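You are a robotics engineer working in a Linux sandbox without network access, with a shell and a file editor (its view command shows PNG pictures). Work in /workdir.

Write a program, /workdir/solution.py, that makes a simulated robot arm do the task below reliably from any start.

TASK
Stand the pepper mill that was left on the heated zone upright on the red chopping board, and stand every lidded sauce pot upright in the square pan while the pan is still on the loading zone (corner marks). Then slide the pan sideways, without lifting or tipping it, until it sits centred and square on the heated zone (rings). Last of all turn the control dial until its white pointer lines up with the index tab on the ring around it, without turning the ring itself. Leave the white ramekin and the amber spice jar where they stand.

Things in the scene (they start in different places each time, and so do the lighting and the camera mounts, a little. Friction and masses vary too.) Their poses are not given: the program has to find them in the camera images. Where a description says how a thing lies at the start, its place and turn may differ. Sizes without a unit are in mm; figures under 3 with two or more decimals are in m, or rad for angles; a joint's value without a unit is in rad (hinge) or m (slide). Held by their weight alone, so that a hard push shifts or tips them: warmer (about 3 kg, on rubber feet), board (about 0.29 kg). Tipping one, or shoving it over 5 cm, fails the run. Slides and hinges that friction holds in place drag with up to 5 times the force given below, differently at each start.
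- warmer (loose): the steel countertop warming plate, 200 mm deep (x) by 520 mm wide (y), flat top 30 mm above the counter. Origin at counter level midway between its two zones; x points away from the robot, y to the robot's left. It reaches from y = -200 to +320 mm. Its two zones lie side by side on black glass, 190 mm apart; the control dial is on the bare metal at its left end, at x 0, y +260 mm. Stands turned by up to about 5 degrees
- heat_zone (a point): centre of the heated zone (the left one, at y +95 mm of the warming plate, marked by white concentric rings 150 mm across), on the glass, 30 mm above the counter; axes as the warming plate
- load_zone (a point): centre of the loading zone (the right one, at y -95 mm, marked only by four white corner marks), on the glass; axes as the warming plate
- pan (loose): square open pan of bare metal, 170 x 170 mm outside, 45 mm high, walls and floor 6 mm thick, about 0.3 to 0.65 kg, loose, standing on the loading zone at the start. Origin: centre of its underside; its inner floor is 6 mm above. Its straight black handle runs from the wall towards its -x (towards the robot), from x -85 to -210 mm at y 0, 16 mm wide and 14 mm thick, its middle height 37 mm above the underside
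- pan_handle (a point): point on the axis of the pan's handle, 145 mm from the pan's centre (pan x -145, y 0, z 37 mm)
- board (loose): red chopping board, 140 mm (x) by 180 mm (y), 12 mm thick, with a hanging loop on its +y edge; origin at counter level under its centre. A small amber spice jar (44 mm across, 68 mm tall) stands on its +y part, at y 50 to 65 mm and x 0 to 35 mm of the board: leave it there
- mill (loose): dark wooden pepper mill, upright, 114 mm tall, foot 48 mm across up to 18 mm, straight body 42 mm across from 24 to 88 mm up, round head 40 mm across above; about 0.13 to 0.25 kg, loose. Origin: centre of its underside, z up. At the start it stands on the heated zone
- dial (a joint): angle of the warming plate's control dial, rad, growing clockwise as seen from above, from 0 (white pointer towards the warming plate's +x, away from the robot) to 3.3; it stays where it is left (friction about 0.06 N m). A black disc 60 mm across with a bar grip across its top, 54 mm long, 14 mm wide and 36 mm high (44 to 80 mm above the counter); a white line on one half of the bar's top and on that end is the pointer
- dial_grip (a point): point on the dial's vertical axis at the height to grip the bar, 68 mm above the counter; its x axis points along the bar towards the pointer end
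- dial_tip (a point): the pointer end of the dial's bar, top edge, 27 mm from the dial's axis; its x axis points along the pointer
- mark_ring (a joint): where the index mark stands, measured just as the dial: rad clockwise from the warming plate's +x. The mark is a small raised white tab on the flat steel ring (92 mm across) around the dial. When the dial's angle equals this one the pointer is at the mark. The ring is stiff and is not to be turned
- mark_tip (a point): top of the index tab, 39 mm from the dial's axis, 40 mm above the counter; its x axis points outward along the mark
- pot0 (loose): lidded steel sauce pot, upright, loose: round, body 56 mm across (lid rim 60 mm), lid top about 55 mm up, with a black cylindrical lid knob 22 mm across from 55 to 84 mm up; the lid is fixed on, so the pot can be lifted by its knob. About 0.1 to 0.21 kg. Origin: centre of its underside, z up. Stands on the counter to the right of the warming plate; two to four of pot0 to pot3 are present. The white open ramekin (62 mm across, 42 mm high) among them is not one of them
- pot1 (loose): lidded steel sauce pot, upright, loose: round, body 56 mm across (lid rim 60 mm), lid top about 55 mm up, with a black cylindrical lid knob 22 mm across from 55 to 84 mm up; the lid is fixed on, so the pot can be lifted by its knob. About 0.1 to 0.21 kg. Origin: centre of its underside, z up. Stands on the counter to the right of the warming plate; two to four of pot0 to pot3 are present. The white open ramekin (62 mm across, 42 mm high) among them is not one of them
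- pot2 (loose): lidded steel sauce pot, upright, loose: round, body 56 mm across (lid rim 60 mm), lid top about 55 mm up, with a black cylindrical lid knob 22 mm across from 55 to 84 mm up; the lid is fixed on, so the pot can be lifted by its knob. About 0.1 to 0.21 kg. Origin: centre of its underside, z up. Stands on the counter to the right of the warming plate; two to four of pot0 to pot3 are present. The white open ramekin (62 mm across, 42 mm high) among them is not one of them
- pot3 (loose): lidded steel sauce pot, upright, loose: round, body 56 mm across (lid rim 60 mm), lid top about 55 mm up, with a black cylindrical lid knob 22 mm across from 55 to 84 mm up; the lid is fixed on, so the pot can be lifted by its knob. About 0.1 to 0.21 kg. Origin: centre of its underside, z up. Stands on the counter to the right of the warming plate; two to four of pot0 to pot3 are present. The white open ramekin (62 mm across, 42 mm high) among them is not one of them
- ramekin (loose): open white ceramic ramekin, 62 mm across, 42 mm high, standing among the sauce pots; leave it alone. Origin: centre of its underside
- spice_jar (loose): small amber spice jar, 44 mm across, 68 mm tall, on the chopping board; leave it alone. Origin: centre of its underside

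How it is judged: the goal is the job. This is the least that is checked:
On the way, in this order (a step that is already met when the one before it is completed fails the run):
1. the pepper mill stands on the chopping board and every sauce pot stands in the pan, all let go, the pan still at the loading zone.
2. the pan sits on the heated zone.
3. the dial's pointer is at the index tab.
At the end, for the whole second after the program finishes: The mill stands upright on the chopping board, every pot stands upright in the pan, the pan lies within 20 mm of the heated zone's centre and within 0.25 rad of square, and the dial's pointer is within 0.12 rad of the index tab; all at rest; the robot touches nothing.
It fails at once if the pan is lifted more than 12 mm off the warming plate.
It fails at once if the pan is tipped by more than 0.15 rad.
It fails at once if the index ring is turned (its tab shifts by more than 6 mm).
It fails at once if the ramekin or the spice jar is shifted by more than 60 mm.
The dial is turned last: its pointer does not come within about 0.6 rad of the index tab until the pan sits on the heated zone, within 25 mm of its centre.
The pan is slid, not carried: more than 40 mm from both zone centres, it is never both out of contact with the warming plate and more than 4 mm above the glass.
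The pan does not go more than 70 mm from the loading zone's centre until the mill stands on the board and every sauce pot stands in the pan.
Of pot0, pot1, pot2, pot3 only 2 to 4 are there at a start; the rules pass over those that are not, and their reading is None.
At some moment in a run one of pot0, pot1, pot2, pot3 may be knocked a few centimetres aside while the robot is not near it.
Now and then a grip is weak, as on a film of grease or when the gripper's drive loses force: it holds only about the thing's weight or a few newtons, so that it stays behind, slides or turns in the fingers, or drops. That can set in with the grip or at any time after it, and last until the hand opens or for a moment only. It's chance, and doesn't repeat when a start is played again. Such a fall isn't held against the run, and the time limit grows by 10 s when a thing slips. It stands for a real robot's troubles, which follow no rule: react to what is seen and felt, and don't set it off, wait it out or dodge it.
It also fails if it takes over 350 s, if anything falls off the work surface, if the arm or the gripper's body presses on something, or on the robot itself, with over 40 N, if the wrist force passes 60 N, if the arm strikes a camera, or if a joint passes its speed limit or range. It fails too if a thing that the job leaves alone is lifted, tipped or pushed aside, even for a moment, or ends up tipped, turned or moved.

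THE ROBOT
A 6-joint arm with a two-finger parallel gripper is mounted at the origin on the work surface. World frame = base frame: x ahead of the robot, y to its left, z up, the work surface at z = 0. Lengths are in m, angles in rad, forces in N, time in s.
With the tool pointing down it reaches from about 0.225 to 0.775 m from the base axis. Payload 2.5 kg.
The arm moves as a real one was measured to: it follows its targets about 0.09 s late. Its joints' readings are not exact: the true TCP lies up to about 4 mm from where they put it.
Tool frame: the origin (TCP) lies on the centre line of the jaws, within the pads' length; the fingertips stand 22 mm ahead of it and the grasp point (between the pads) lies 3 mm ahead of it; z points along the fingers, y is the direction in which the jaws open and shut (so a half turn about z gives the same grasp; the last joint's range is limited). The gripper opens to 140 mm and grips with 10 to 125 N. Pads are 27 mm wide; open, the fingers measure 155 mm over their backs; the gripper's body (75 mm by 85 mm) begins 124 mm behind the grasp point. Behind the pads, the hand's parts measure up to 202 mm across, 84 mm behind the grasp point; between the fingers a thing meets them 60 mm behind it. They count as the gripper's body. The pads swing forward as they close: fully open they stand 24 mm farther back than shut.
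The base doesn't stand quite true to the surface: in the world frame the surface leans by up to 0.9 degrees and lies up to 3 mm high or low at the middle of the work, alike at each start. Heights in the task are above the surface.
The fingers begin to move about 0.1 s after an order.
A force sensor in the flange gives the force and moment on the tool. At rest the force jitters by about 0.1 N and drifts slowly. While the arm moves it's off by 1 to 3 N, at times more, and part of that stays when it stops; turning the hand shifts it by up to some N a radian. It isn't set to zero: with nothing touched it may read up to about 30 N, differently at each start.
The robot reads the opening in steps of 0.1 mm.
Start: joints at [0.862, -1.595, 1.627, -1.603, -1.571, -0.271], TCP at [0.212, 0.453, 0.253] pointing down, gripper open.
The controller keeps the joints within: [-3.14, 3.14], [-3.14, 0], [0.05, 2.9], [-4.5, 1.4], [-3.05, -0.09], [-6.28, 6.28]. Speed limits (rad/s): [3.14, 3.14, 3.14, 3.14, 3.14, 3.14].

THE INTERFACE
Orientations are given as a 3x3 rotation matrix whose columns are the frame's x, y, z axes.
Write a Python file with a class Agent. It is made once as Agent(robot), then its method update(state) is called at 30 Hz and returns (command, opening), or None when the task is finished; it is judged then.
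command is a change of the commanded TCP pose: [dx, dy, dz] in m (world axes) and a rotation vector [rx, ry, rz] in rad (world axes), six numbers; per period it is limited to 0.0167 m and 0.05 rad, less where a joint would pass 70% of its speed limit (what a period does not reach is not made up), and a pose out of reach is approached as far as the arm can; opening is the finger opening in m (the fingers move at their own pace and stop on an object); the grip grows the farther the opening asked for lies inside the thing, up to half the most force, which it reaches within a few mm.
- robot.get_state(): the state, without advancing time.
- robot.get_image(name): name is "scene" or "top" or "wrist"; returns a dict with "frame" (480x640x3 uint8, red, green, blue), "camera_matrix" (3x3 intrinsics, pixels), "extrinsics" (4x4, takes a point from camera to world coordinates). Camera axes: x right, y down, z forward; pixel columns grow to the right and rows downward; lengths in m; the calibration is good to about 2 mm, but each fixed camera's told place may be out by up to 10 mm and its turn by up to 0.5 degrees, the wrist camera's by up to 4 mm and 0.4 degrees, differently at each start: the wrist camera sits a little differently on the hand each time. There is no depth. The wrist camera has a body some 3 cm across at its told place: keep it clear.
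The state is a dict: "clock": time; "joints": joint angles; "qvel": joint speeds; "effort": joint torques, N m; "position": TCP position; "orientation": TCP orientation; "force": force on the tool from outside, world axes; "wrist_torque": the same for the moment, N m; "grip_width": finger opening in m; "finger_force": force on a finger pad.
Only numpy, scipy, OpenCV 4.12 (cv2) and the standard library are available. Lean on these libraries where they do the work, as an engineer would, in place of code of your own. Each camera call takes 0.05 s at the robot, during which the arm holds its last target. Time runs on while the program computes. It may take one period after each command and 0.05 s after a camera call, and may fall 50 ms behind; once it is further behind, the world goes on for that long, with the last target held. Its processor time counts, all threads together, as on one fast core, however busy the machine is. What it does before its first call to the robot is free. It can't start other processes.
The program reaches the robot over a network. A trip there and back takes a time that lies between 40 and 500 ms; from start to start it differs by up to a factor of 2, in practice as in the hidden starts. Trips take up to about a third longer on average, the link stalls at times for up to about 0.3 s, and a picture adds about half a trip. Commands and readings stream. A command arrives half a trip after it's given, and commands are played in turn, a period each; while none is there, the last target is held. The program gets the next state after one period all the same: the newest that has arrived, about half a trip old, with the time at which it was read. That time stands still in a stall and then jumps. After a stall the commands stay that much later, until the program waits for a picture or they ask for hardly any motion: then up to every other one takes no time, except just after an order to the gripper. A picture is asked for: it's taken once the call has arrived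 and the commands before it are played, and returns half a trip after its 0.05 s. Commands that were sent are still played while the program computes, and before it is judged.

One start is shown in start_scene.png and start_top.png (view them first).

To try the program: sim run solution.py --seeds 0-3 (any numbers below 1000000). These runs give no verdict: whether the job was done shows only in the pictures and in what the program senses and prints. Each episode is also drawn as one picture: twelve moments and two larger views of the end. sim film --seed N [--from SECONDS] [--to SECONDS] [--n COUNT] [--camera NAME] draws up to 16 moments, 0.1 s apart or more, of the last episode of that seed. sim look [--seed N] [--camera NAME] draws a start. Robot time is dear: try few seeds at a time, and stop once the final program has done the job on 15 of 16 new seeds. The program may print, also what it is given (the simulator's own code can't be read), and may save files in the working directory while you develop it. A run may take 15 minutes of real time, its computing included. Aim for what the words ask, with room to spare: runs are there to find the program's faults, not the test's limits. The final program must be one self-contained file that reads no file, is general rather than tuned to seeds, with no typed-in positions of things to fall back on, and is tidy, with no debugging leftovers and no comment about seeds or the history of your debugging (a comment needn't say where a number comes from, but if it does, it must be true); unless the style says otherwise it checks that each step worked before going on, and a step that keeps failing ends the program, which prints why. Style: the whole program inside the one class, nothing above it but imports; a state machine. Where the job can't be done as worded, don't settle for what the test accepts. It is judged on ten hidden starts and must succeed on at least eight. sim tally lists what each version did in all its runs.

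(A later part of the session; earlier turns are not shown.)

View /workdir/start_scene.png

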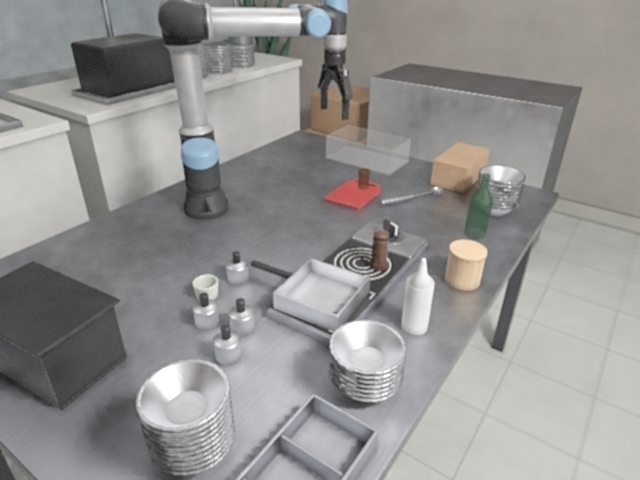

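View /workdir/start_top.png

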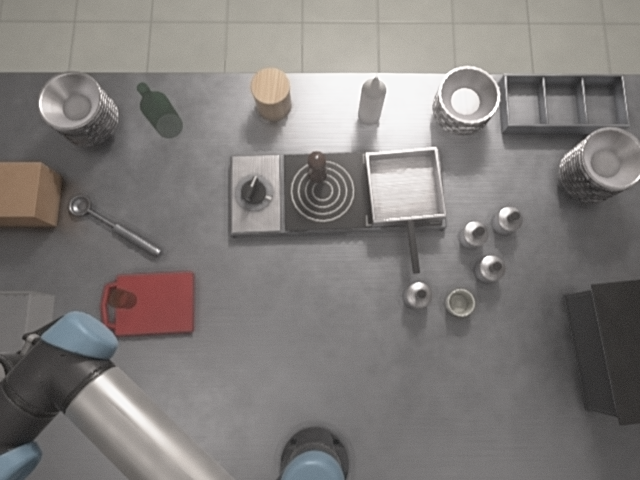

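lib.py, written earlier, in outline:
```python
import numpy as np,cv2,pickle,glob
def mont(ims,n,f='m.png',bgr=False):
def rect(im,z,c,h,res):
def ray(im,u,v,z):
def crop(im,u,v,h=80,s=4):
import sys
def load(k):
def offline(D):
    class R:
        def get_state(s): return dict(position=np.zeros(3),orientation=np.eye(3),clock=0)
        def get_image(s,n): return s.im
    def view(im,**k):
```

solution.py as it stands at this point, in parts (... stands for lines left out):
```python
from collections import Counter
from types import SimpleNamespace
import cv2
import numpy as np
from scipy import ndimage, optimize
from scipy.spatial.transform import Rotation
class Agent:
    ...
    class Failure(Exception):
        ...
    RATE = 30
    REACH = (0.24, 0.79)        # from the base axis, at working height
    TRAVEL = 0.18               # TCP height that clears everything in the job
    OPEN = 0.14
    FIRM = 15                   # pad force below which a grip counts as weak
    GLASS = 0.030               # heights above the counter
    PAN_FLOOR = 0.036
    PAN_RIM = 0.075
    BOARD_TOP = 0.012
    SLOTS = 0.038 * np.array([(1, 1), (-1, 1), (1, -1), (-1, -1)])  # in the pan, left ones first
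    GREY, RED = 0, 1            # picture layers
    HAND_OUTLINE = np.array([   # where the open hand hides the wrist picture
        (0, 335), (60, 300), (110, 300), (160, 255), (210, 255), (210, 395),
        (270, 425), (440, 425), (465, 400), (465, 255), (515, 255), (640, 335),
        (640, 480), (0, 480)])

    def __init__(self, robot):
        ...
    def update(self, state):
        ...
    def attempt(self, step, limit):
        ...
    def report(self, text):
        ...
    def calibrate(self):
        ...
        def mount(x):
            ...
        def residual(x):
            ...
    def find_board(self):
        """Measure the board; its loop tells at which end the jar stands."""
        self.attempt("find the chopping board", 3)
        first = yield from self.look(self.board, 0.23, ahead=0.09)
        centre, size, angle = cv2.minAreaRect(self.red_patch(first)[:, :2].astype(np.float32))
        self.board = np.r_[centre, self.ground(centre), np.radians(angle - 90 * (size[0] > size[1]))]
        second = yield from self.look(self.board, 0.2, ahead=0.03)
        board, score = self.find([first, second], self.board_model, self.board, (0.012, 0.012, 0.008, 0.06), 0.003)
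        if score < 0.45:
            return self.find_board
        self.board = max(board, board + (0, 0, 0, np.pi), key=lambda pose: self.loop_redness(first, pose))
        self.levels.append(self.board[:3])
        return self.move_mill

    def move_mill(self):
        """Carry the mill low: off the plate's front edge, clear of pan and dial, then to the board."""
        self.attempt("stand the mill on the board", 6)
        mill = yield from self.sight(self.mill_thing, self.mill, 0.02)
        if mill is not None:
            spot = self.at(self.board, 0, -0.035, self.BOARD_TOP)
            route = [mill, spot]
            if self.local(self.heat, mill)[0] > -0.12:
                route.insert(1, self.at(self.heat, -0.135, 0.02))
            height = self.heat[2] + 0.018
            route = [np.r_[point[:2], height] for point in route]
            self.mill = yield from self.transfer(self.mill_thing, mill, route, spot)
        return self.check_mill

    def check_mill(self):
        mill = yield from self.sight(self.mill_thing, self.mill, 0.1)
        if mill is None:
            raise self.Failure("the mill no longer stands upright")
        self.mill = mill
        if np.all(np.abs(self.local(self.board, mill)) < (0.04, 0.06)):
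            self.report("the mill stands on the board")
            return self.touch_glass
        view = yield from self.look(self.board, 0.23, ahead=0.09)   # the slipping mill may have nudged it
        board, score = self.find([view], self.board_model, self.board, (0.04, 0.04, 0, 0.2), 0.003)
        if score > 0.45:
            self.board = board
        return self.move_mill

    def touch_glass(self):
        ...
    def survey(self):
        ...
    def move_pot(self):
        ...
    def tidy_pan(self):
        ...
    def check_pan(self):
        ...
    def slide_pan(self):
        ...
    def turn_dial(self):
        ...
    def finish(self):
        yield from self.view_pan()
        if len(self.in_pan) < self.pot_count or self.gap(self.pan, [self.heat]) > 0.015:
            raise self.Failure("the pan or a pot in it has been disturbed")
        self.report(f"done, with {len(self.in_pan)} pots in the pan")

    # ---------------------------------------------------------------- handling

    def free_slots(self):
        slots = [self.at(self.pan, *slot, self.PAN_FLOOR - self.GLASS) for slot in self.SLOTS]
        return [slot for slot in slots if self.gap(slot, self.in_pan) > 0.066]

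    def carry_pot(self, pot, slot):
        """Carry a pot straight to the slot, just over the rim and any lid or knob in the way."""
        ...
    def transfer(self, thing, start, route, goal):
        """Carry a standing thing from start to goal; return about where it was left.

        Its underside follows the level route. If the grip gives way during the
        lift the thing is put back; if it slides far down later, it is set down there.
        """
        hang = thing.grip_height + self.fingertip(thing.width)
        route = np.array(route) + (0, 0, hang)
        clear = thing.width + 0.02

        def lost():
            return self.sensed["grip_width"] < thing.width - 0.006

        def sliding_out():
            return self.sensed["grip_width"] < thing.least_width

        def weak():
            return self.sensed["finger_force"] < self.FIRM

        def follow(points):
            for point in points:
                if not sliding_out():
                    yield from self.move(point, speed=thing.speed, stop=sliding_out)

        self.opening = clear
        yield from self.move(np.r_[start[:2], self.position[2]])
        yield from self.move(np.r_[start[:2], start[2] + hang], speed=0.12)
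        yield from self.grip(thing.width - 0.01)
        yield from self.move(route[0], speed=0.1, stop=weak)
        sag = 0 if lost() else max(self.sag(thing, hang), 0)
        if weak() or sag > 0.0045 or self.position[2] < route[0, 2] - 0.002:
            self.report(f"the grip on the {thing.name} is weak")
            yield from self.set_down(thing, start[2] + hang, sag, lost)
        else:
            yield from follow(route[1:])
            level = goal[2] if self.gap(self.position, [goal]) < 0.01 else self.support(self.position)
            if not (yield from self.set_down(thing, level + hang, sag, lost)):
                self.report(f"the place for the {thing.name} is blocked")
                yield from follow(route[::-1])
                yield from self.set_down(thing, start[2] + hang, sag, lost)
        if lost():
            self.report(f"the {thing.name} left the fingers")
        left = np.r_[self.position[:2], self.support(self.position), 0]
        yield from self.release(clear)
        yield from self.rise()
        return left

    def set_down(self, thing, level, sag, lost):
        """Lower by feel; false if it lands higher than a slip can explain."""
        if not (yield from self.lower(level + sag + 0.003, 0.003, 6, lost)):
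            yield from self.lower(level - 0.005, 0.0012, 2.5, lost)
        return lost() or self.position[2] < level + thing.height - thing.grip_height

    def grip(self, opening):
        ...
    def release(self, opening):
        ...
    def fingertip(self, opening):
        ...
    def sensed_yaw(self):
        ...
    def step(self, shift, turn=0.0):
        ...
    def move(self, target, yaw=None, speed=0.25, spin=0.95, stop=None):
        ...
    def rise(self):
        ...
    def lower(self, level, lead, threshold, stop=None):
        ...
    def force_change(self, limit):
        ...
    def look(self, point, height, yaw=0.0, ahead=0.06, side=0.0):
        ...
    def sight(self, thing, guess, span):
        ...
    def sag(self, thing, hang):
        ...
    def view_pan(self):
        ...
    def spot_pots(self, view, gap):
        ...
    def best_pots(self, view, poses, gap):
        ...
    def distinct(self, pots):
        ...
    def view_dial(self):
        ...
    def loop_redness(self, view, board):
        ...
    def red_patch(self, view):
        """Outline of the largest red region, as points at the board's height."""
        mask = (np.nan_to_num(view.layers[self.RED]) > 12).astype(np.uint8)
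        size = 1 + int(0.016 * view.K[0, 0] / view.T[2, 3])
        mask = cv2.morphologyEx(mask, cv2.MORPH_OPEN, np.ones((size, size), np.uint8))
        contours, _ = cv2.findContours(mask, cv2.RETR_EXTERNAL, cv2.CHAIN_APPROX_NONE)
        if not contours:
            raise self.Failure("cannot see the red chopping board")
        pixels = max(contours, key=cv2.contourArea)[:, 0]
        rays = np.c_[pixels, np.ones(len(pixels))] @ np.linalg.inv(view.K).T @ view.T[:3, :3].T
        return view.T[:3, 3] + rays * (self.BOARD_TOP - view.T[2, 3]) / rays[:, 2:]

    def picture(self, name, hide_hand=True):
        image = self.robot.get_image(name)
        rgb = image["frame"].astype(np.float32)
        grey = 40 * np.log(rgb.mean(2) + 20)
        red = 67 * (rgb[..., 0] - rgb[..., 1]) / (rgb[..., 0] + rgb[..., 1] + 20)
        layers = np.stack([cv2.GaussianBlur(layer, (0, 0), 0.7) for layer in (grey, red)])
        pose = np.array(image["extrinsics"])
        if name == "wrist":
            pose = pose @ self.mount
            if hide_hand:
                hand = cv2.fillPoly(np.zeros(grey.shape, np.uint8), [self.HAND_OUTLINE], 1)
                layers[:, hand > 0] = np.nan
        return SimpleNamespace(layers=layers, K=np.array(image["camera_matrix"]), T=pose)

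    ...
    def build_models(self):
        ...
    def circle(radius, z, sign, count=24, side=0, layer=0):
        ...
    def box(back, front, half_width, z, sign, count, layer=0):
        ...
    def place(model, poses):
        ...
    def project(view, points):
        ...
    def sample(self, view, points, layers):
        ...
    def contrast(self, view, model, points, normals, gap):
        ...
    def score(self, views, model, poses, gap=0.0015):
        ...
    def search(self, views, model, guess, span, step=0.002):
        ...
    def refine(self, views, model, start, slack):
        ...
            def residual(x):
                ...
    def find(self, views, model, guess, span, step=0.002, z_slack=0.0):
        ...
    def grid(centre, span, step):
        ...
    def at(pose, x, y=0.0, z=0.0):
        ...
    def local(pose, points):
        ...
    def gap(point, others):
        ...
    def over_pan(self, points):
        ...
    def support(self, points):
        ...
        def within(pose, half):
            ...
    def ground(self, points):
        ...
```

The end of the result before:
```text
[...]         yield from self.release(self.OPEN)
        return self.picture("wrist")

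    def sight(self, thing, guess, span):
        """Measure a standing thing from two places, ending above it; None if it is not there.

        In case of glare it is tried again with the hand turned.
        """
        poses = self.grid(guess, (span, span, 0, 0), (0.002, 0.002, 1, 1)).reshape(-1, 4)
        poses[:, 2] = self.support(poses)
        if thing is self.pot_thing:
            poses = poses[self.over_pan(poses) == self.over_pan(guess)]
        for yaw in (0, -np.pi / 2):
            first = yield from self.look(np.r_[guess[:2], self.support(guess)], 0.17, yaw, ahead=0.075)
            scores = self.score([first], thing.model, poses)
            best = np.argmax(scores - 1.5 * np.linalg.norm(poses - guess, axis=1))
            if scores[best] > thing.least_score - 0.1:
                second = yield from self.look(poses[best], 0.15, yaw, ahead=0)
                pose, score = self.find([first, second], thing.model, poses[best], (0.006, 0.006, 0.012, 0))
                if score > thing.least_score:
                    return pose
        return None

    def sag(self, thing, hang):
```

```bash
cd /workdir; python3 -c "
from lib import *
D=load(263900);mont([D['log'][0]['frame'],A[1][1]['frame'],A[2][1]['frame'],A[4][1]['frame']],2)
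a,view=offline(D)
for x in A:
  print([ (a.red_patch(view(i)).mean(0)[:2].round(3), round(cv2.contourArea(a.red_patch(view(i))[:,:2].astype('f')),4)) for i in x[:2]])
"
```

View /workdir/m.png

```text
Traceback (most recent call last):
  File "<string>", line 6, in <module>
    print([ (a.red_patch(view(i)).mean(0)[:2].round(3), round(cv2.contourArea(a.red_patch(view(i))[:,:2].astype('f')),4)) for i in x[:2]])
             ~~~~~~~~~~~^^^^^^^^^
  File "/workdir/solution.py", line 545, in red_patch
    raise self.Failure("cannot see the red chopping board")
solution.Agent.Failure: cannot see the red chopping board
```

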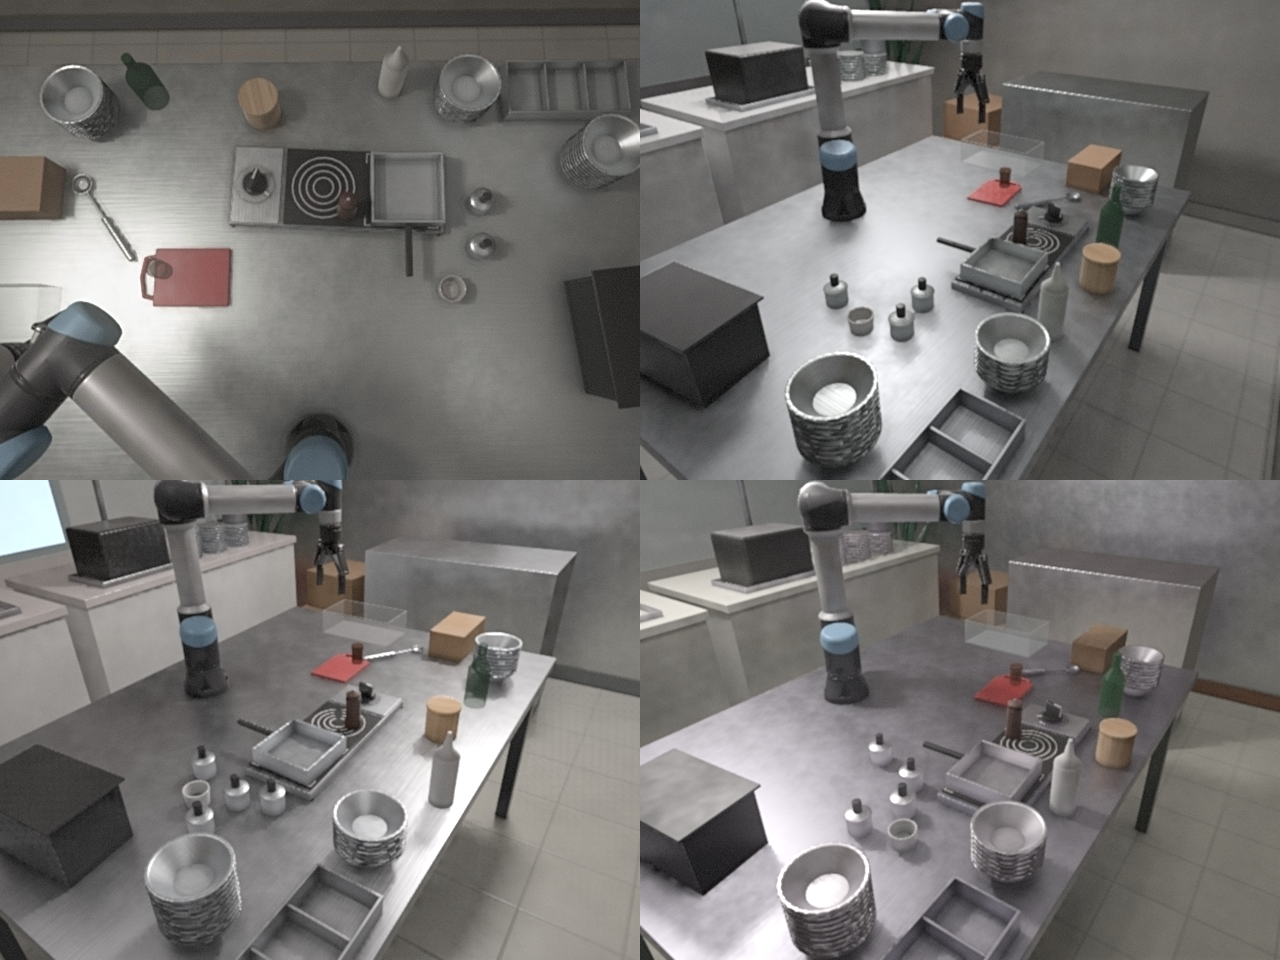

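```bash
cd /workdir; python3 - <<'E'
s=open('solution.py').read()
def rep(a,b,n=1):
    global s
    assert s.count(a)==n,(a,s.count(a)); s=s.replace(a,b)
rep("GREY, RED = 0, 1            # picture layers","GREY, RED, CRIMSON = range(3)   # picture layers; RED includes brown, CRIMSON does not")
rep('''        rgb = image["frame"].astype(np.float32)
        grey = 40 * np.log(rgb.mean(2) + 20)
        red = 67 * (rgb[..., 0] - rgb[..., 1]) / (rgb[..., 0] + rgb[..., 1] + 20)
''','''        r, g, b = cv2.split(image["frame"].astype(np.float32))
        grey = 40 * np.log((r + g + b) / 3 + 20)
        red = 67 * (r - g) / (r + g + 20)
        crimson = red - 67 * np.abs(g - b) / (r + g + 20)
''')
rep("(grey, red)])","(grey, red, crimson)])")
rep("view.layers[self.RED]) > 12)","view.layers[self.CRIMSON]) > 6)")
rep("self.board, (0.012, 0.012, 0.008, 0.06), 0.003)","self.board, (0.015, 0.015, 0.008, 0.08), 0.003)")
open('solution.py','w').write(s)
E
python3 -c "
from lib import *
for f in sorted(glob.glob('d/r_*.pkl')):
    try: D=load(f[4:-4])
    except Exception: continue
    a,view=offline(D);L=D['log'];v=view(L[0]);print((a.red_patch(v).mean(0)[:2]-a.board[:2]).round(3),end=' ')
    m=cv2.morphologyEx((v.layers[2]>6).astype(np.uint8),cv2.MORPH_OPEN,np.ones((7,7)));print(np.sort(cv2.connectedComponentsWithStats(m)[2][1:,4])[::-1][:3],end=' ')
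    i=next(i for i,x in enumerate(L) if any(f[0]=='board_model' for f in x['fits']))
    c,sz,an=cv2.minAreaRect(a.red_patch(view(L[i-1]))[:,:2].astype('f'));print((c-a.board[:2]).round(3),np.round(sz,3),round((np.radians(an-90*(sz[0]>sz[1]))-a.board[3]+1)%np.pi-1,3))
for x in A: print(a.red_patch(view(x[0])).mean(0),end='')
"; cp solution.py v_final.py; time sim run solution.py --seeds 100-107 | cut -c1-170
```

```text
[-0.     0.006] [5192] [-0.     0.005] [0.143 0.193] -0.001
[0.002 0.021] [4760] [-0.     0.005] [0.145 0.193] -0.001
[-0.003  0.006] [5087] [-0.001  0.004] [0.142 0.189] 0.002
[-0.008  0.016] [4712] [0.    0.005] [0.193 0.143] 0.007
[ 0.005 -0.   ] [4830] [-0.     0.001] [0.185 0.142] -0.001
[0.012 0.002] [4757] [-0.     0.001] [0.143 0.184] 0.003
[0.016 0.003] [4567] [-0. -0.] [0.141 0.184] -0.005
[0.008 0.016] [5078] [0.    0.002] [0.188 0.143] -0.002
[0.004 0.001] [5335] [-0.     0.005] [0.195 0.144] 0.003
[-0.002  0.017] [5526] [-0.001  0.009] [0.145 0.2  ] 0.009
[0.006 0.004] [5474] [0.    0.008] [0.199 0.143] -0.0
[0.013 0.004] [4037] [-0.001  0.   ] [0.142 0.184] 0.004
[-0.002  0.005] [5376] [0.001 0.008] [0.201 0.144] 0.005
[0.004 0.008] [5114] [-0.     0.005] [0.19  0.142] 0.003
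[0.3857 0.3093 0.012 ][0.352  0.4338 0.012 ][0.3292 0.3568 0.012 ][0.3043 0.3163 0.012 ][0.4329 0.3136 0.012 ][0.3624 0.2805 0.012 ]seed 100: ran (178.72 s, 3.61 s of it while the program computed)
  peaks (forces smoothed over 0.04 s; joint_speed as a share of its limit): {'wrist_N': 13.95, 'joint_speed': 0.36}
  printed:
     45.5 s  the mill stands on the board
     63.5 s  0 pots in the pan, 2 seen outside
    123.5 s  2 pots in the pan, 0 seen outside
    150.2 s  the pan is on the heated zone, 4.8 mm off centre
    174.2 s  the pointer is at the tab, 0.021 rad off
    176.6 s  done, with 2 pots in the pan
seed 101: ran (202.97 s, 3.72 s of it while the program computed)
  peaks (forces smoothed over 0.04 s; joint_speed as a share of its limit): {'wrist_N': 14.34, 'joint_speed': 0.36}
  printed:
     40.4 s  the mill stands on the board
     57.4 s  0 pots in the pan, 4 seen outside
    177.4 s  the pan is on the heated zone, 3.0 mm off centre
    199.0 s  the pointer is at the tab, 0.002 rad off
    201.0 s  done, with 4 pots in the pan
seed 102: ran (226.93 s, 3.57 s of it while the program computed)
  peaks (forces smoothed over 0.04 s; joint_speed as a share of its limit): {'wrist_N': 15.89, 'joint_speed': 0.36}
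  printed:
     47.5 s  the mill stands on the board
     63.8 s  0 pots in the pan, 4 seen outside
    144.2 s  the grip on the pot is weak
    198.7 s  the pan is on the heated zone, 1.3 mm off centre
    222.6 s  the pointer is at the tab, 0.022 rad off
    224.9 s  done, with 4 pots in the pan
seed 103: ran (155.18 s, 3.02 s of it while the program computed)
  peaks (forces smoothed over 0.04 s; joint_speed as a share of its limit): {'wrist_N': 17.51, 'joint_speed': 0.37}
  printed:
     42.9 s  the mill stands on the board
     58.4 s  0 pots in the pan, 2 seen outside
    105.8 s  2 pots in the pan, 0 seen outside
    129.8 s  the pan is on the heated zone, 2.3 mm off centre
    151.1 s  the pointer is at the tab, 0.012 rad off
    153.2 s  done, with 2 pots in the pan
seed 104: ran (43.23 s, 1.21 s of it while the program computed)
  peaks (forces smoothed over 0.04 s; joint_speed as a share of its limit): {'wrist_N': 21.43, 'joint_speed': 0.36}
  printed:
    Stopped: the mill no longer stands upright
seed 105: ran (189.6 s, 3.64 s of it while the program computed)
  peaks (forces smoothed over 0.04 s; joint_speed as a share of its limit): {'wrist_N': 15.47, 'joint_speed': 0.36}
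  printed:
     38.3 s  the mill stands on the board
     54.0 s  0 pots in the pan, 4 seen outside
    162.7 s  the pan is on the heated zone, 4.9 mm off centre
    185.6 s  the pointer is at the tab, 0.011 rad off
    187.7 s  done, with 4 pots in the pan
seed 106: ran (205.03 s, 3.17 s of it while the program computed)
  peaks (forces smoothed over 0.04 s; joint_speed as a share of its limit): {'wrist_N': 19.51, 'joint_speed': 0.37}
  printed:
     43.4 s  the mill stands on the board
     60.3 s  0 pots in the pan, 4 seen outside
    177.3 s  the pan is on the heated zone, 4.1 mm off centre
    200.8 s  the pointer is at the tab, 0.013 rad off
    203.0 s  done, with 4 pots in the pan
seed 107: ran (227.77 s, 3.4 s of it while the program computed)
  peaks (forces smoothed over 0.04 s; joint_speed as a share of its limit): {'wrist_N': 20.01, 'joint_speed': 0.36}
  printed:
     46.0 s  the mill stands on the board
     63.3 s  0 pots in the pan, 4 seen outside
     71.4 s  the grip on the pot is weak
    198.4 s  the pan is on the heated zone, 3.9 mm off centre
    223.3 s  the pointer is at the tab, 0.027 rad off
    225.7 s  done, with 4 pots in the pan
seed 100 drawn, picture: /workdir/pics/film_38_100.png
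seed 101 drawn, picture: /workdir/pics/film_38_101.png
seed 102 drawn, picture: /workdir/pics/film_38_102.png
seed 103 drawn, picture: /workdir/pics/film_38_103.png
seed 104 drawn, picture: /workdir/pics/film_38_104.png
seed 105 drawn, picture: /workdir/pics/film_38_105.png
seed 106 drawn, picture: /workdir/pics/film_38_106.png
seed 107 drawn, picture: /workdir/pics/film_38_107.png
8 run

real	6m41.271s
user	0m0.029s
sys	0m0.008s
```

```bash
cd /workdir; sim film --seed 104 --from 27 --to 43 --n 16 --camera wrist
```

View /workdir/pics/film_38_104.png

```text
picture: /workdir/pics/part_1_104.png
```

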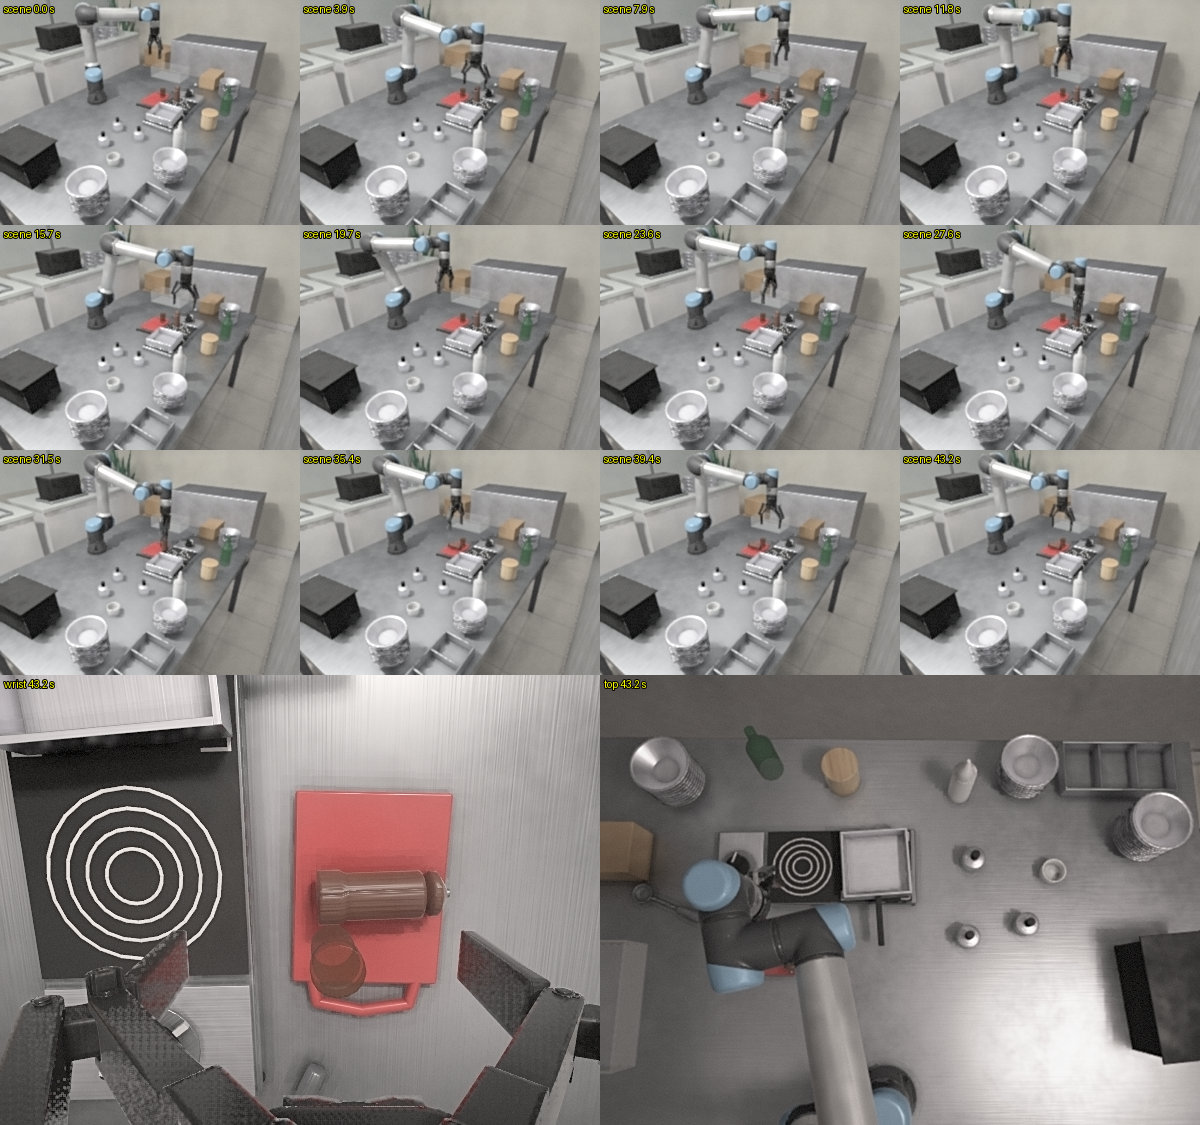

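View /workdir/pics/part_1_104.png

```bash
cd /workdir; sim film --seed 104 --from 30.5 --to 33.5 --n 16 --camera wrist
```

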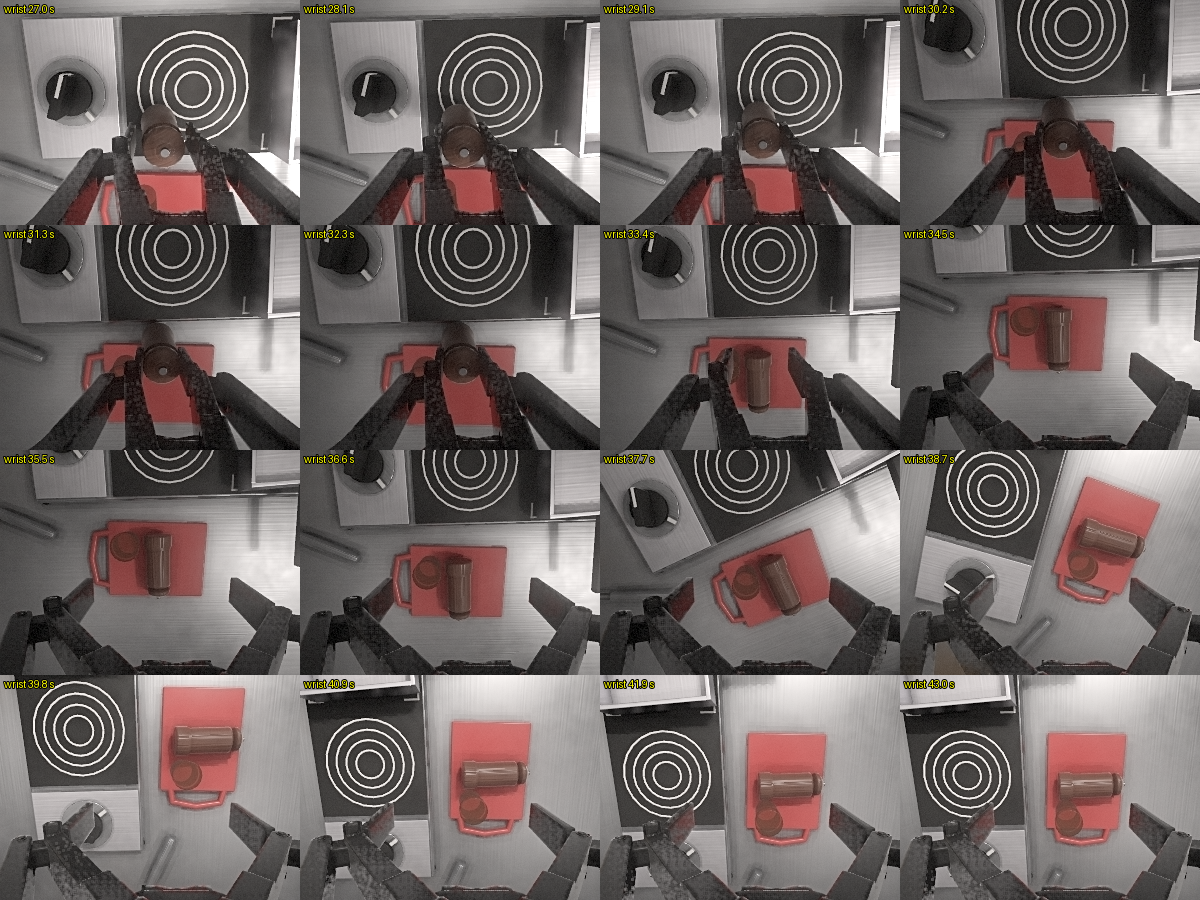

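```text
picture: /workdir/pics/part_2_104.png
```

View /workdir/pics/part_2_104.png

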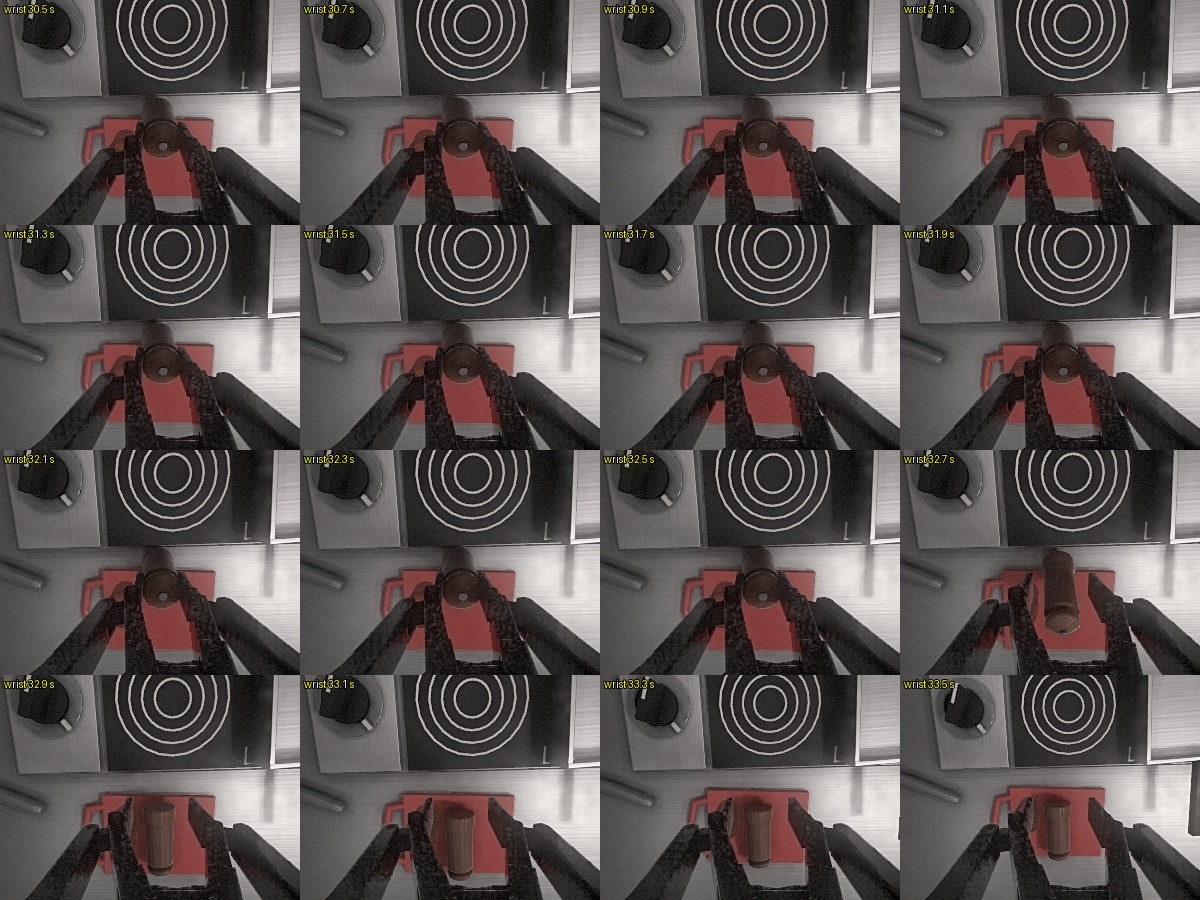

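```bash
cd /workdir; sim film --seed 104 --from 27.5 --to 30.5 --n 16 --camera wrist; python3 -c "
from lib import *
for f in sorted(glob.glob('d/r_*.pkl')):
    try: D=load(f[4:-4])
    except Exception: continue
    a,view=offline(D);print(a.local(a.heat,a.board),end='')
"
```

View /workdir/pics/part_3_104.png

```text
picture: /workdir/pics/part_3_104.png
[-0.1537  0.3641][-0.2751  0.2945][-0.2262  0.2938][-0.2232  0.3148][-0.243   0.2098][-0.2037  0.3545][-0.1751  0.3785][-0.2269  0.3189][-0.2751  0.1516][-0.2906  0.3595][-0.1979  0.3148][-0.2296  0.3052][-0.1063  0.3736][-0.2128  0.0324]
```

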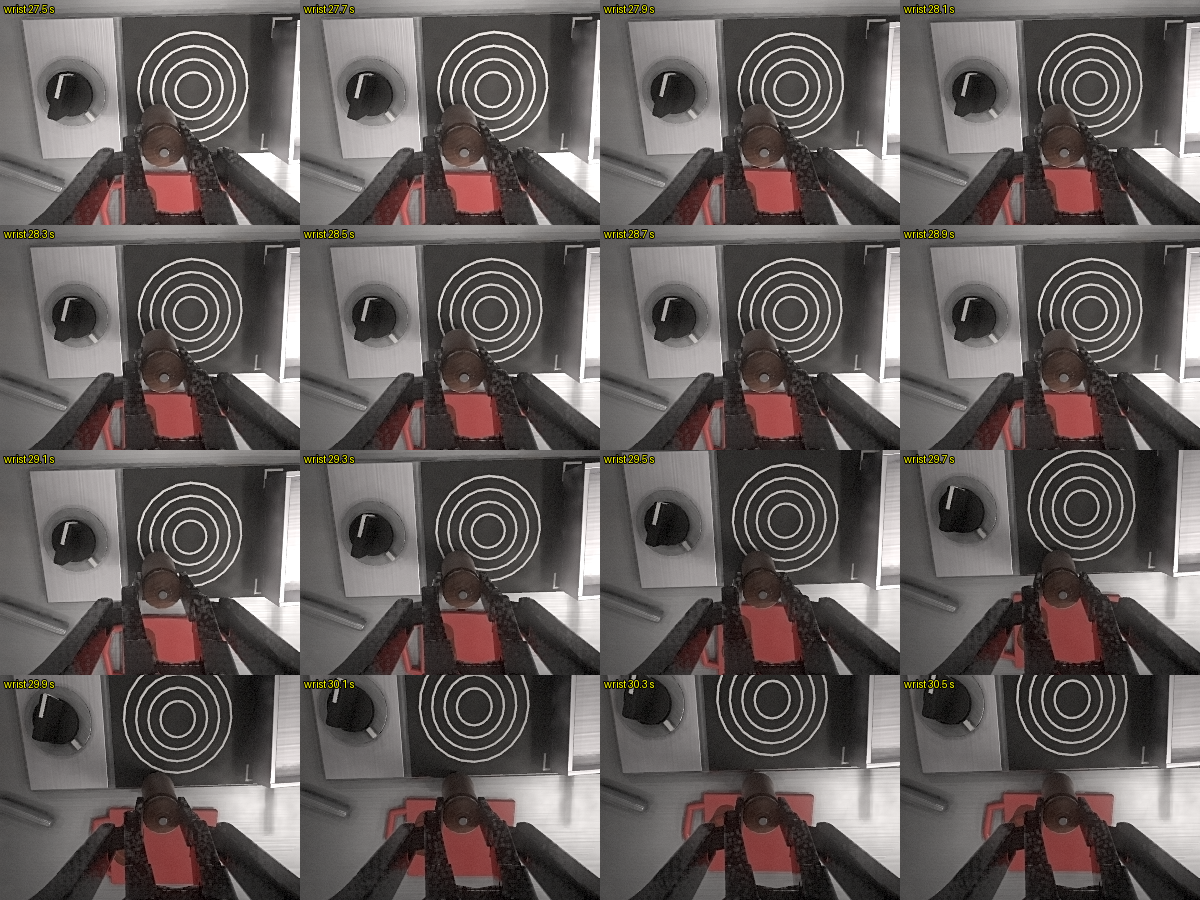

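```bash
cd /workdir; sim film --seed 10 --from 155 --to 170 --n 8 --camera scene
```

View /workdir/pics/film_23_10.png

```text
picture: /workdir/pics/part_4_10.png
```

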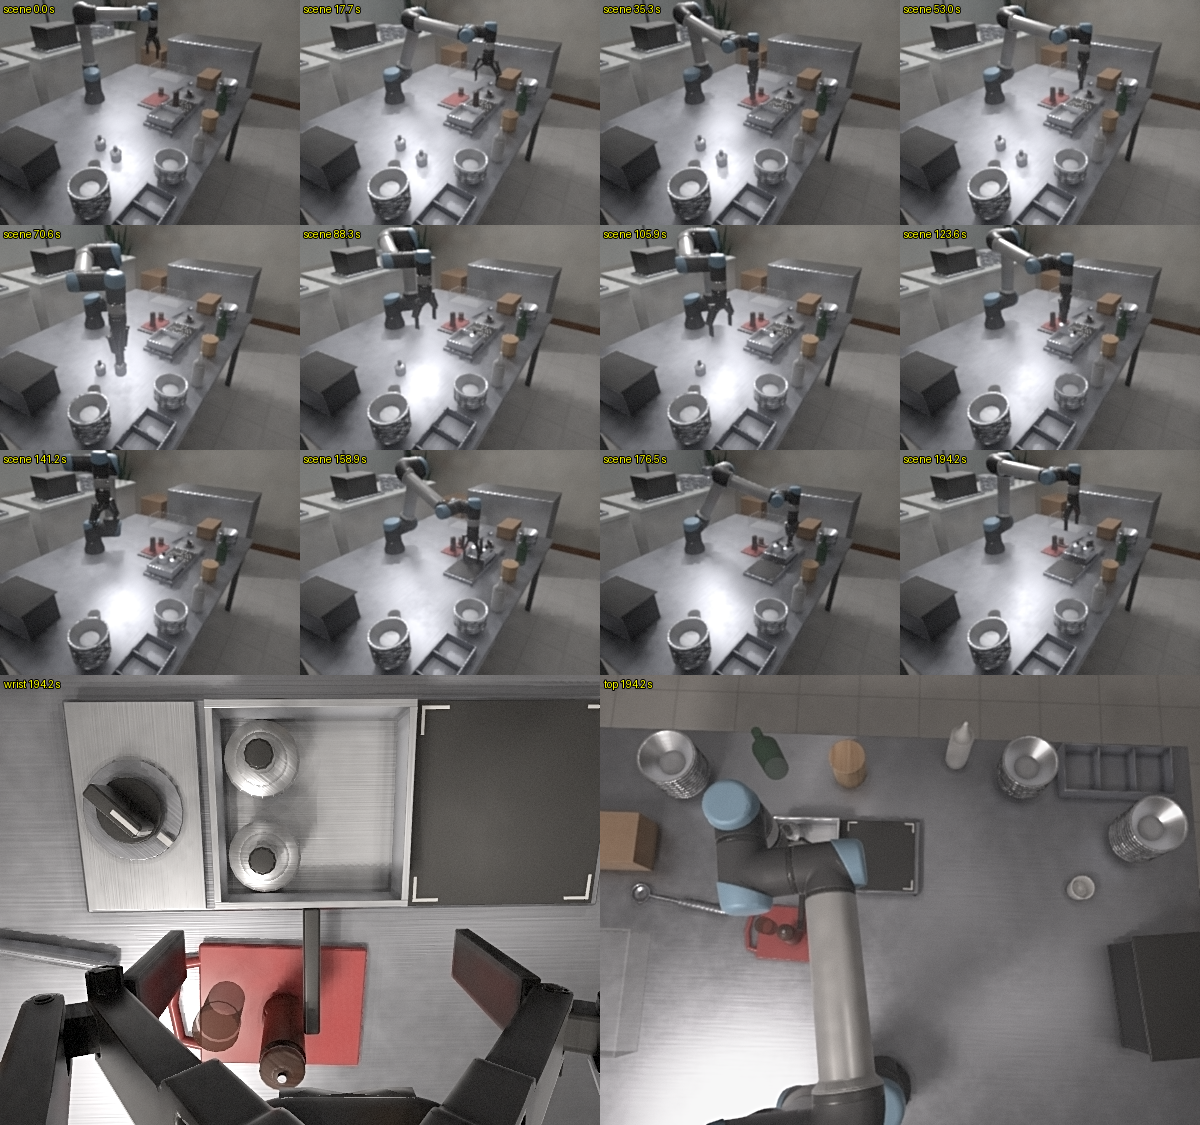

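```bash
cd /workdir; python3 - <<'E'
s=open('solution.py').read()
def rep(a,b,n=1):
    global s
    assert s.count(a)==n,(a,s.count(a)); s=s.replace(a,b)
def block(a,b,new):
    global s
    i=s.index(a);j=s.index(b,i); s=s[:i]+new+s[j:]
rep("            spot = self.at(self.board, 0, -0.035, self.BOARD_TOP)\n","            spot = self.mill_spot()\n")
rep("                route.insert(1, self.at(self.heat, -0.135, 0.02))\n","""                side = np.clip(self.local(self.heat, spot)[1], -0.04, 0.02)
                route.insert(1, self.at(self.heat, -0.135, side))
""")
rep("        if np.all(np.abs(self.local(self.board, mill)) < (0.04, 0.06)):\n","        if self.mill_well_placed():\n")
rep('''        self.report(f"done, with''','''        self.mill = yield from self.sight(self.mill_thing, self.mill, 0.03)
        if self.mill is None or self.mill_margins(self.mill)[0] < -0.01:
            raise self.Failure("the mill no longer stands on the board")
        self.report(f"done, with''')
rep('''    def free_slots(self):''','''    def mill_margins(self, points):
        """Room a mill standing there has: to the board's edge, the pan handle's path and the jar."""
        def outside(frame, centre, half):
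            return np.linalg.norm(np.maximum(np.abs(self.local(frame, points) - centre) - half, 0), axis=-1)

        edge = np.min((0.07, 0.09) - np.abs(self.local(self.board, points)), axis=-1) - 0.024
        handle = outside(self.heat, (-0.105, -0.1), (0.105, 0.108)) - 0.024
        jar = outside(self.board, (0.0175, 0.0575), (0.0175, 0.0075)) - 0.058   # with room for a finger
        return edge, handle, jar

    def mill_spot(self):
        offsets = self.grid((0, 0), (0.046, 0.066), (0.002, 0.002)).reshape(-1, 2)
        spots = np.array([self.at(self.board, *offset, self.BOARD_TOP) for offset in offsets])
        edge, handle, jar = self.mill_margins(spots)
        return spots[np.argmax(np.min([1.5 * edge, handle, jar], axis=0) + 0.1 * edge - 0.05 * np.abs(offsets[:, 0]))]

    def mill_well_placed(self):
        """Whether it is wholly on the board and out of the handle's way, as far as there is room."""
        best = np.array(self.mill_margins(self.mill_spot())[:2])
        return np.all(self.mill_margins(self.mill)[:2] > np.minimum(best - 0.006, (0.002, 0.008)))

    def free_slots(self):''')
rep("lift the thing is put back; if it slides far down later, it is set down there.","lift the thing is put back; if it slides far down later, it is carried higher.")
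block("        def sliding_out():","        def weak","")
block("        def follow(points):","        self.opening = clear",'''        def follow(points):
            nonlocal sag
            limit = thing.least_width
            for point in points:
                yield from self.move(point + (0, 0, sag), speed=thing.speed,
                                     stop=lambda: self.sensed["grip_width"] < limit)
                if self.sensed["grip_width"] < limit and not lost():
                    self.report(f"the {thing.name} slid in the fingers")
                    sag, limit = max(self.sag(thing, hang), 0), thing.width - 0.006
                    yield from self.move(np.r_[self.position[:2], point[2] + sag], speed=0.1, stop=lost)
                    yield from self.move(point + (0, 0, sag), speed=thing.speed, stop=lost)
                if lost():
                    return

''')
rep('''            level = goal[2] if self.gap(self.position, [goal]) < 0.01 else self.support(self.position)
            if not (yield from self.set_down(thing, level + hang, sag, lost)):''','''            if not (yield from self.set_down(thing, goal[2] + hang, sag, lost)):''')
rep('''        def lost():
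            return self.sensed["grip_width"] < thing.width - 0.006
''','''        def lost():
            return self.sensed["grip_width"] < thing.width - 0.006
''')
rep("self.lower(level + sag + 0.003,","self.lower(level + sag + 0.004,")
open('solution.py','w').write(s)
E
awk 'length>120' solution.py
python3 -c "
from lib import *
for f in sorted(glob.glob('d/r_*.pkl'))[-5:]:
    D=load(f[4:-4]);a,view=offline(D);p=a.mill_spot();a.mill=p+[.002,0,0,0];print(a.local(a.board,p),np.array(a.mill_margins(p)),a.mill_well_placed())
"
cat > inject.txt <<'E'
_B=Agent
class Agent(_B):
    CAP=62
    def __init__(s,r):
        super().__init__(r); s.n=0; s.plan=None; s.open_for=0
    def transfer(s,thing,start,route,goal):
        s.n+=1; s.start=start; s.plan=0.002 if s.n==1 else None
        r=yield from super().transfer(thing,start,route,goal); s.plan=None; return r
    def update(s,st):
        r=super().update(st)
        if r is None: return r
        if s.plan and st['finger_force']>20 and s.gap(s.position,[s.start])>s.plan:
            s.open_for=5; s.plan=None; print('INJECT',st['clock'],s.position)
        if s.open_for: s.open_for-=1; return r[0],0.044
        return r
    def check_mill(s):
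        r=yield from super().check_mill(); print(s.local(s.board,s.mill),s.mill_margins(s.mill)); s.CAP=0 if r==s.touch_glass else 100; return r
E
cat solution.py devtail.txt inject.txt > dev.py; time sim run dev.py --seeds 104,10,8 | cut -c1-190
```

```text
[-0.02  -0.042] [0.024  0.302  0.0361] True
[-0.02  -0.042] [0.024  0.2424 0.0361] True
[-0.02  -0.042] [0.024  0.2331 0.0361] True
[-0.02  -0.042] [0.024  0.2989 0.0361] True
[-0.034 -0.054] [0.012  0.0152 0.0514] True
seed 104: ran (52.68 s, 1.57 s of it while the program computed)
  peaks (forces smoothed over 0.04 s; joint_speed as a share of its limit): {'wrist_N': 20.01, 'joint_speed': 0.36}
  printed:
    INJECT 29.05 [0.5227 0.2666 0.1283]
     30.2 s  the mill slid in the fingers
        sag 0.027
     49.8 s  the mill stands on the board
    [-0.0327 -0.0553] (np.float64(0.010681640612473571), np.float64(0.009345300365090077), np.float64(0.05228719860523278))
        peaks 49.8 [([0.382, -0.198], 0.9), ([0.412, -0.342], 0.88), ([0.58, -0.212], 0.87), ([0.442, 0.06], 0.64), ([0.462, 0.0], 0.63), ([0.532, -0.418], 0.62), ([0.36, -0.598], 0.57)]
    CAP
    log 262228 finger 0.022 slope [ 0.0114 -0.001 ] heat [0.5682 0.2226 0.0346 0.0259]
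seed 10: ran (44.38 s, 1.61 s of it while the program computed)
  peaks (forces smoothed over 0.04 s; joint_speed as a share of its limit): {'wrist_N': 4.95, 'joint_speed': 0.36}
  printed:
    INJECT 29.6 [0.5591 0.2055 0.1254]
     41.4 s  the mill stands on the board
    [-0.0294 -0.0547] (np.float64(0.011284534999679387), np.float64(0.01069662602516231), np.float64(0.050764493378468424))
    CAP
    log 266776 finger 0.022 slope [ 0.0111 -0.0016] heat [0.5879 0.2141 0.0318 0.007 ]
seed 8: ran (52.82 s, 1.47 s of it while the program computed)
  peaks (forces smoothed over 0.04 s; joint_speed as a share of its limit): {'wrist_N': 13.96, 'joint_speed': 0.36}
  printed:
    INJECT 29.0417 [0.6296 0.1043 0.1257]
     30.1 s  the mill slid in the fingers
        sag 0.027
     50.3 s  the mill stands on the board
    [-0.0169 -0.0412] (np.float64(0.024812378226769898), np.float64(0.24289951577545063), np.float64(0.034731956260872894))
        peaks 50.3 [([0.592, -0.27], 0.88), ([0.38, -0.355], 0.87), ([0.513, -0.35], 0.86), ([0.485, -0.512], 0.86), ([0.335, -0.278], 0.68)]
    CAP
    log 261581 finger 0.022 slope [-0.0022  0.0031] heat [0.5917 0.0682 0.032  0.051 ]
seed 8 drawn, picture: /workdir/pics/film_41_8.png
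seed 10 drawn, picture: /workdir/pics/film_41_10.png
seed 104 drawn, picture: /workdir/pics/film_41_104.png
3 run

real	0m49.626s
user	0m0.027s
sys	0m0.007s
```

```bash
cd /workdir; python3 - <<'E'
s=open('solution.py').read()
a="        return spots[np.argmax(np.min([1.5 * edge, handle, jar], axis=0) + 0.1 * edge - 0.05 * np.abs(offsets[:, 0]))]\n"
assert a in s
s=s.replace(a,"""        off_middle = np.linalg.norm(offsets - (0, -0.04), axis=1)   # of the half without the jar
        return spots[np.argmax(np.min([1.5 * edge, handle, jar], axis=0) - 0.1 * off_middle)]
""")
open('solution.py','w').write(s)
E
md5sum solution.py; time sim run solution.py --seeds 0,104,200,201,202,203,204,205 | cut -c1-170
```

```text
7661f9ac91ae529da5652a7fd2d29acb  solution.py
seed 0: ran (213.56 s, 3.87 s of it while the program computed)
  peaks (forces smoothed over 0.04 s; joint_speed as a share of its limit): {'wrist_N': 16.02, 'joint_speed': 0.36}
  printed:
     47.7 s  the mill stands on the board
     66.0 s  0 pots in the pan, 3 seen outside
    151.9 s  3 pots in the pan, 0 seen outside
    178.2 s  the pan is on the heated zone, 5.8 mm off centre
    204.4 s  the pointer is at the tab, 0.026 rad off
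    211.6 s  done, with 3 pots in the pan
seed 104: ran (214.57 s, 4.23 s of it while the program computed)
  peaks (forces smoothed over 0.04 s; joint_speed as a share of its limit): {'wrist_N': 19.25, 'joint_speed': 0.36}
  printed:
     45.3 s  the mill stands on the board
     65.0 s  0 pots in the pan, 3 seen outside
    152.7 s  3 pots in the pan, 0 seen outside
    180.3 s  the pan is on the heated zone, 4.4 mm off centre
    205.8 s  the pointer is at the tab, 0.020 rad off
    212.5 s  done, with 3 pots in the pan
seed 200: ran (227.67 s, 3.96 s of it while the program computed)
  peaks (forces smoothed over 0.04 s; joint_speed as a share of its limit): {'wrist_N': 16.24, 'joint_speed': 0.36}
  printed:
     49.5 s  the mill stands on the board
     67.7 s  0 pots in the pan, 3 seen outside
    128.6 s  the grip on the pot is weak
    167.9 s  3 pots in the pan, 0 seen outside
    194.9 s  the pan is on the heated zone, 3.3 mm off centre
    218.7 s  the pointer is at the tab, 0.013 rad off
    225.7 s  done, with 3 pots in the pan
seed 201: ran (197.59 s, 3.21 s of it while the program computed)
  peaks (forces smoothed over 0.04 s; joint_speed as a share of its limit): {'wrist_N': 15.7, 'joint_speed': 0.36}
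  printed:
     42.4 s  the mill stands on the board
     57.6 s  0 pots in the pan, 4 seen outside
    167.1 s  the pan is on the heated zone, 1.1 mm off centre
    189.4 s  the pointer is at the tab, 0.011 rad off
    195.8 s  done, with 4 pots in the pan
seed 202: ran (197.0 s, 3.8 s of it while the program computed)
  peaks (forces smoothed over 0.04 s; joint_speed as a share of its limit): {'wrist_N': 19.67, 'joint_speed': 0.36}
  printed:
     43.6 s  the mill stands on the board
     60.1 s  0 pots in the pan, 3 seen outside
    138.3 s  3 pots in the pan, 0 seen outside
    163.5 s  the pan is on the heated zone, 2.2 mm off centre
    188.5 s  the pointer is at the tab, 0.016 rad off
    195.2 s  done, with 3 pots in the pan
seed 203: ran (188.57 s, 3.3 s of it while the program computed)
  peaks (forces smoothed over 0.04 s; joint_speed as a share of its limit): {'wrist_N': 13.56, 'joint_speed': 0.36}
  printed:
     46.9 s  the mill stands on the board
     63.1 s  0 pots in the pan, 3 seen outside
    129.3 s  2 pots in the pan, 0 seen outside
    155.2 s  the pan is on the heated zone, 2.3 mm off centre
    179.6 s  the pointer is at the tab, 0.010 rad off
    186.6 s  done, with 2 pots in the pan
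seed 204: ran (178.79 s, 3.77 s of it while the program computed)
  peaks (forces smoothed over 0.04 s; joint_speed as a share of its limit): {'wrist_N': 15.91, 'joint_speed': 0.37}
  printed:
     45.3 s  the mill stands on the board
     62.3 s  0 pots in the pan, 2 seen outside
    120.0 s  2 pots in the pan, 0 seen outside
    146.1 s  the pan is on the heated zone, 3.8 mm off centre
    169.9 s  the pointer is at the tab, 0.034 rad off
    176.7 s  done, with 2 pots in the pan
seed 205: ran (173.44 s, 3.38 s of it while the program computed)
  peaks (forces smoothed over 0.04 s; joint_speed as a share of its limit): {'wrist_N': 13.5, 'joint_speed': 0.35}
  printed:
     45.8 s  the mill stands on the board
     62.8 s  0 pots in the pan, 2 seen outside
    116.0 s  2 pots in the pan, 0 seen outside
    140.9 s  the pan is on the heated zone, 1.6 mm off centre
    164.7 s  the pointer is at the tab, 0.011 rad off
    171.6 s  done, with 2 pots in the pan
seed 0 drawn, picture: /workdir/pics/film_49_0.png
seed 104 drawn, picture: /workdir/pics/film_49_104.png
seed 200 drawn, picture: /workdir/pics/film_49_200.png
seed 201 drawn, picture: /workdir/pics/film_49_201.png
seed 202 drawn, picture: /workdir/pics/film_49_202.png
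seed 203 drawn, picture: /workdir/pics/film_49_203.png
seed 204 drawn, picture: /workdir/pics/film_49_204.png
seed 205 drawn, picture: /workdir/pics/film_49_205.png
8 run

real	6m21.914s
user	0m0.015s
sys	0m0.018s
```

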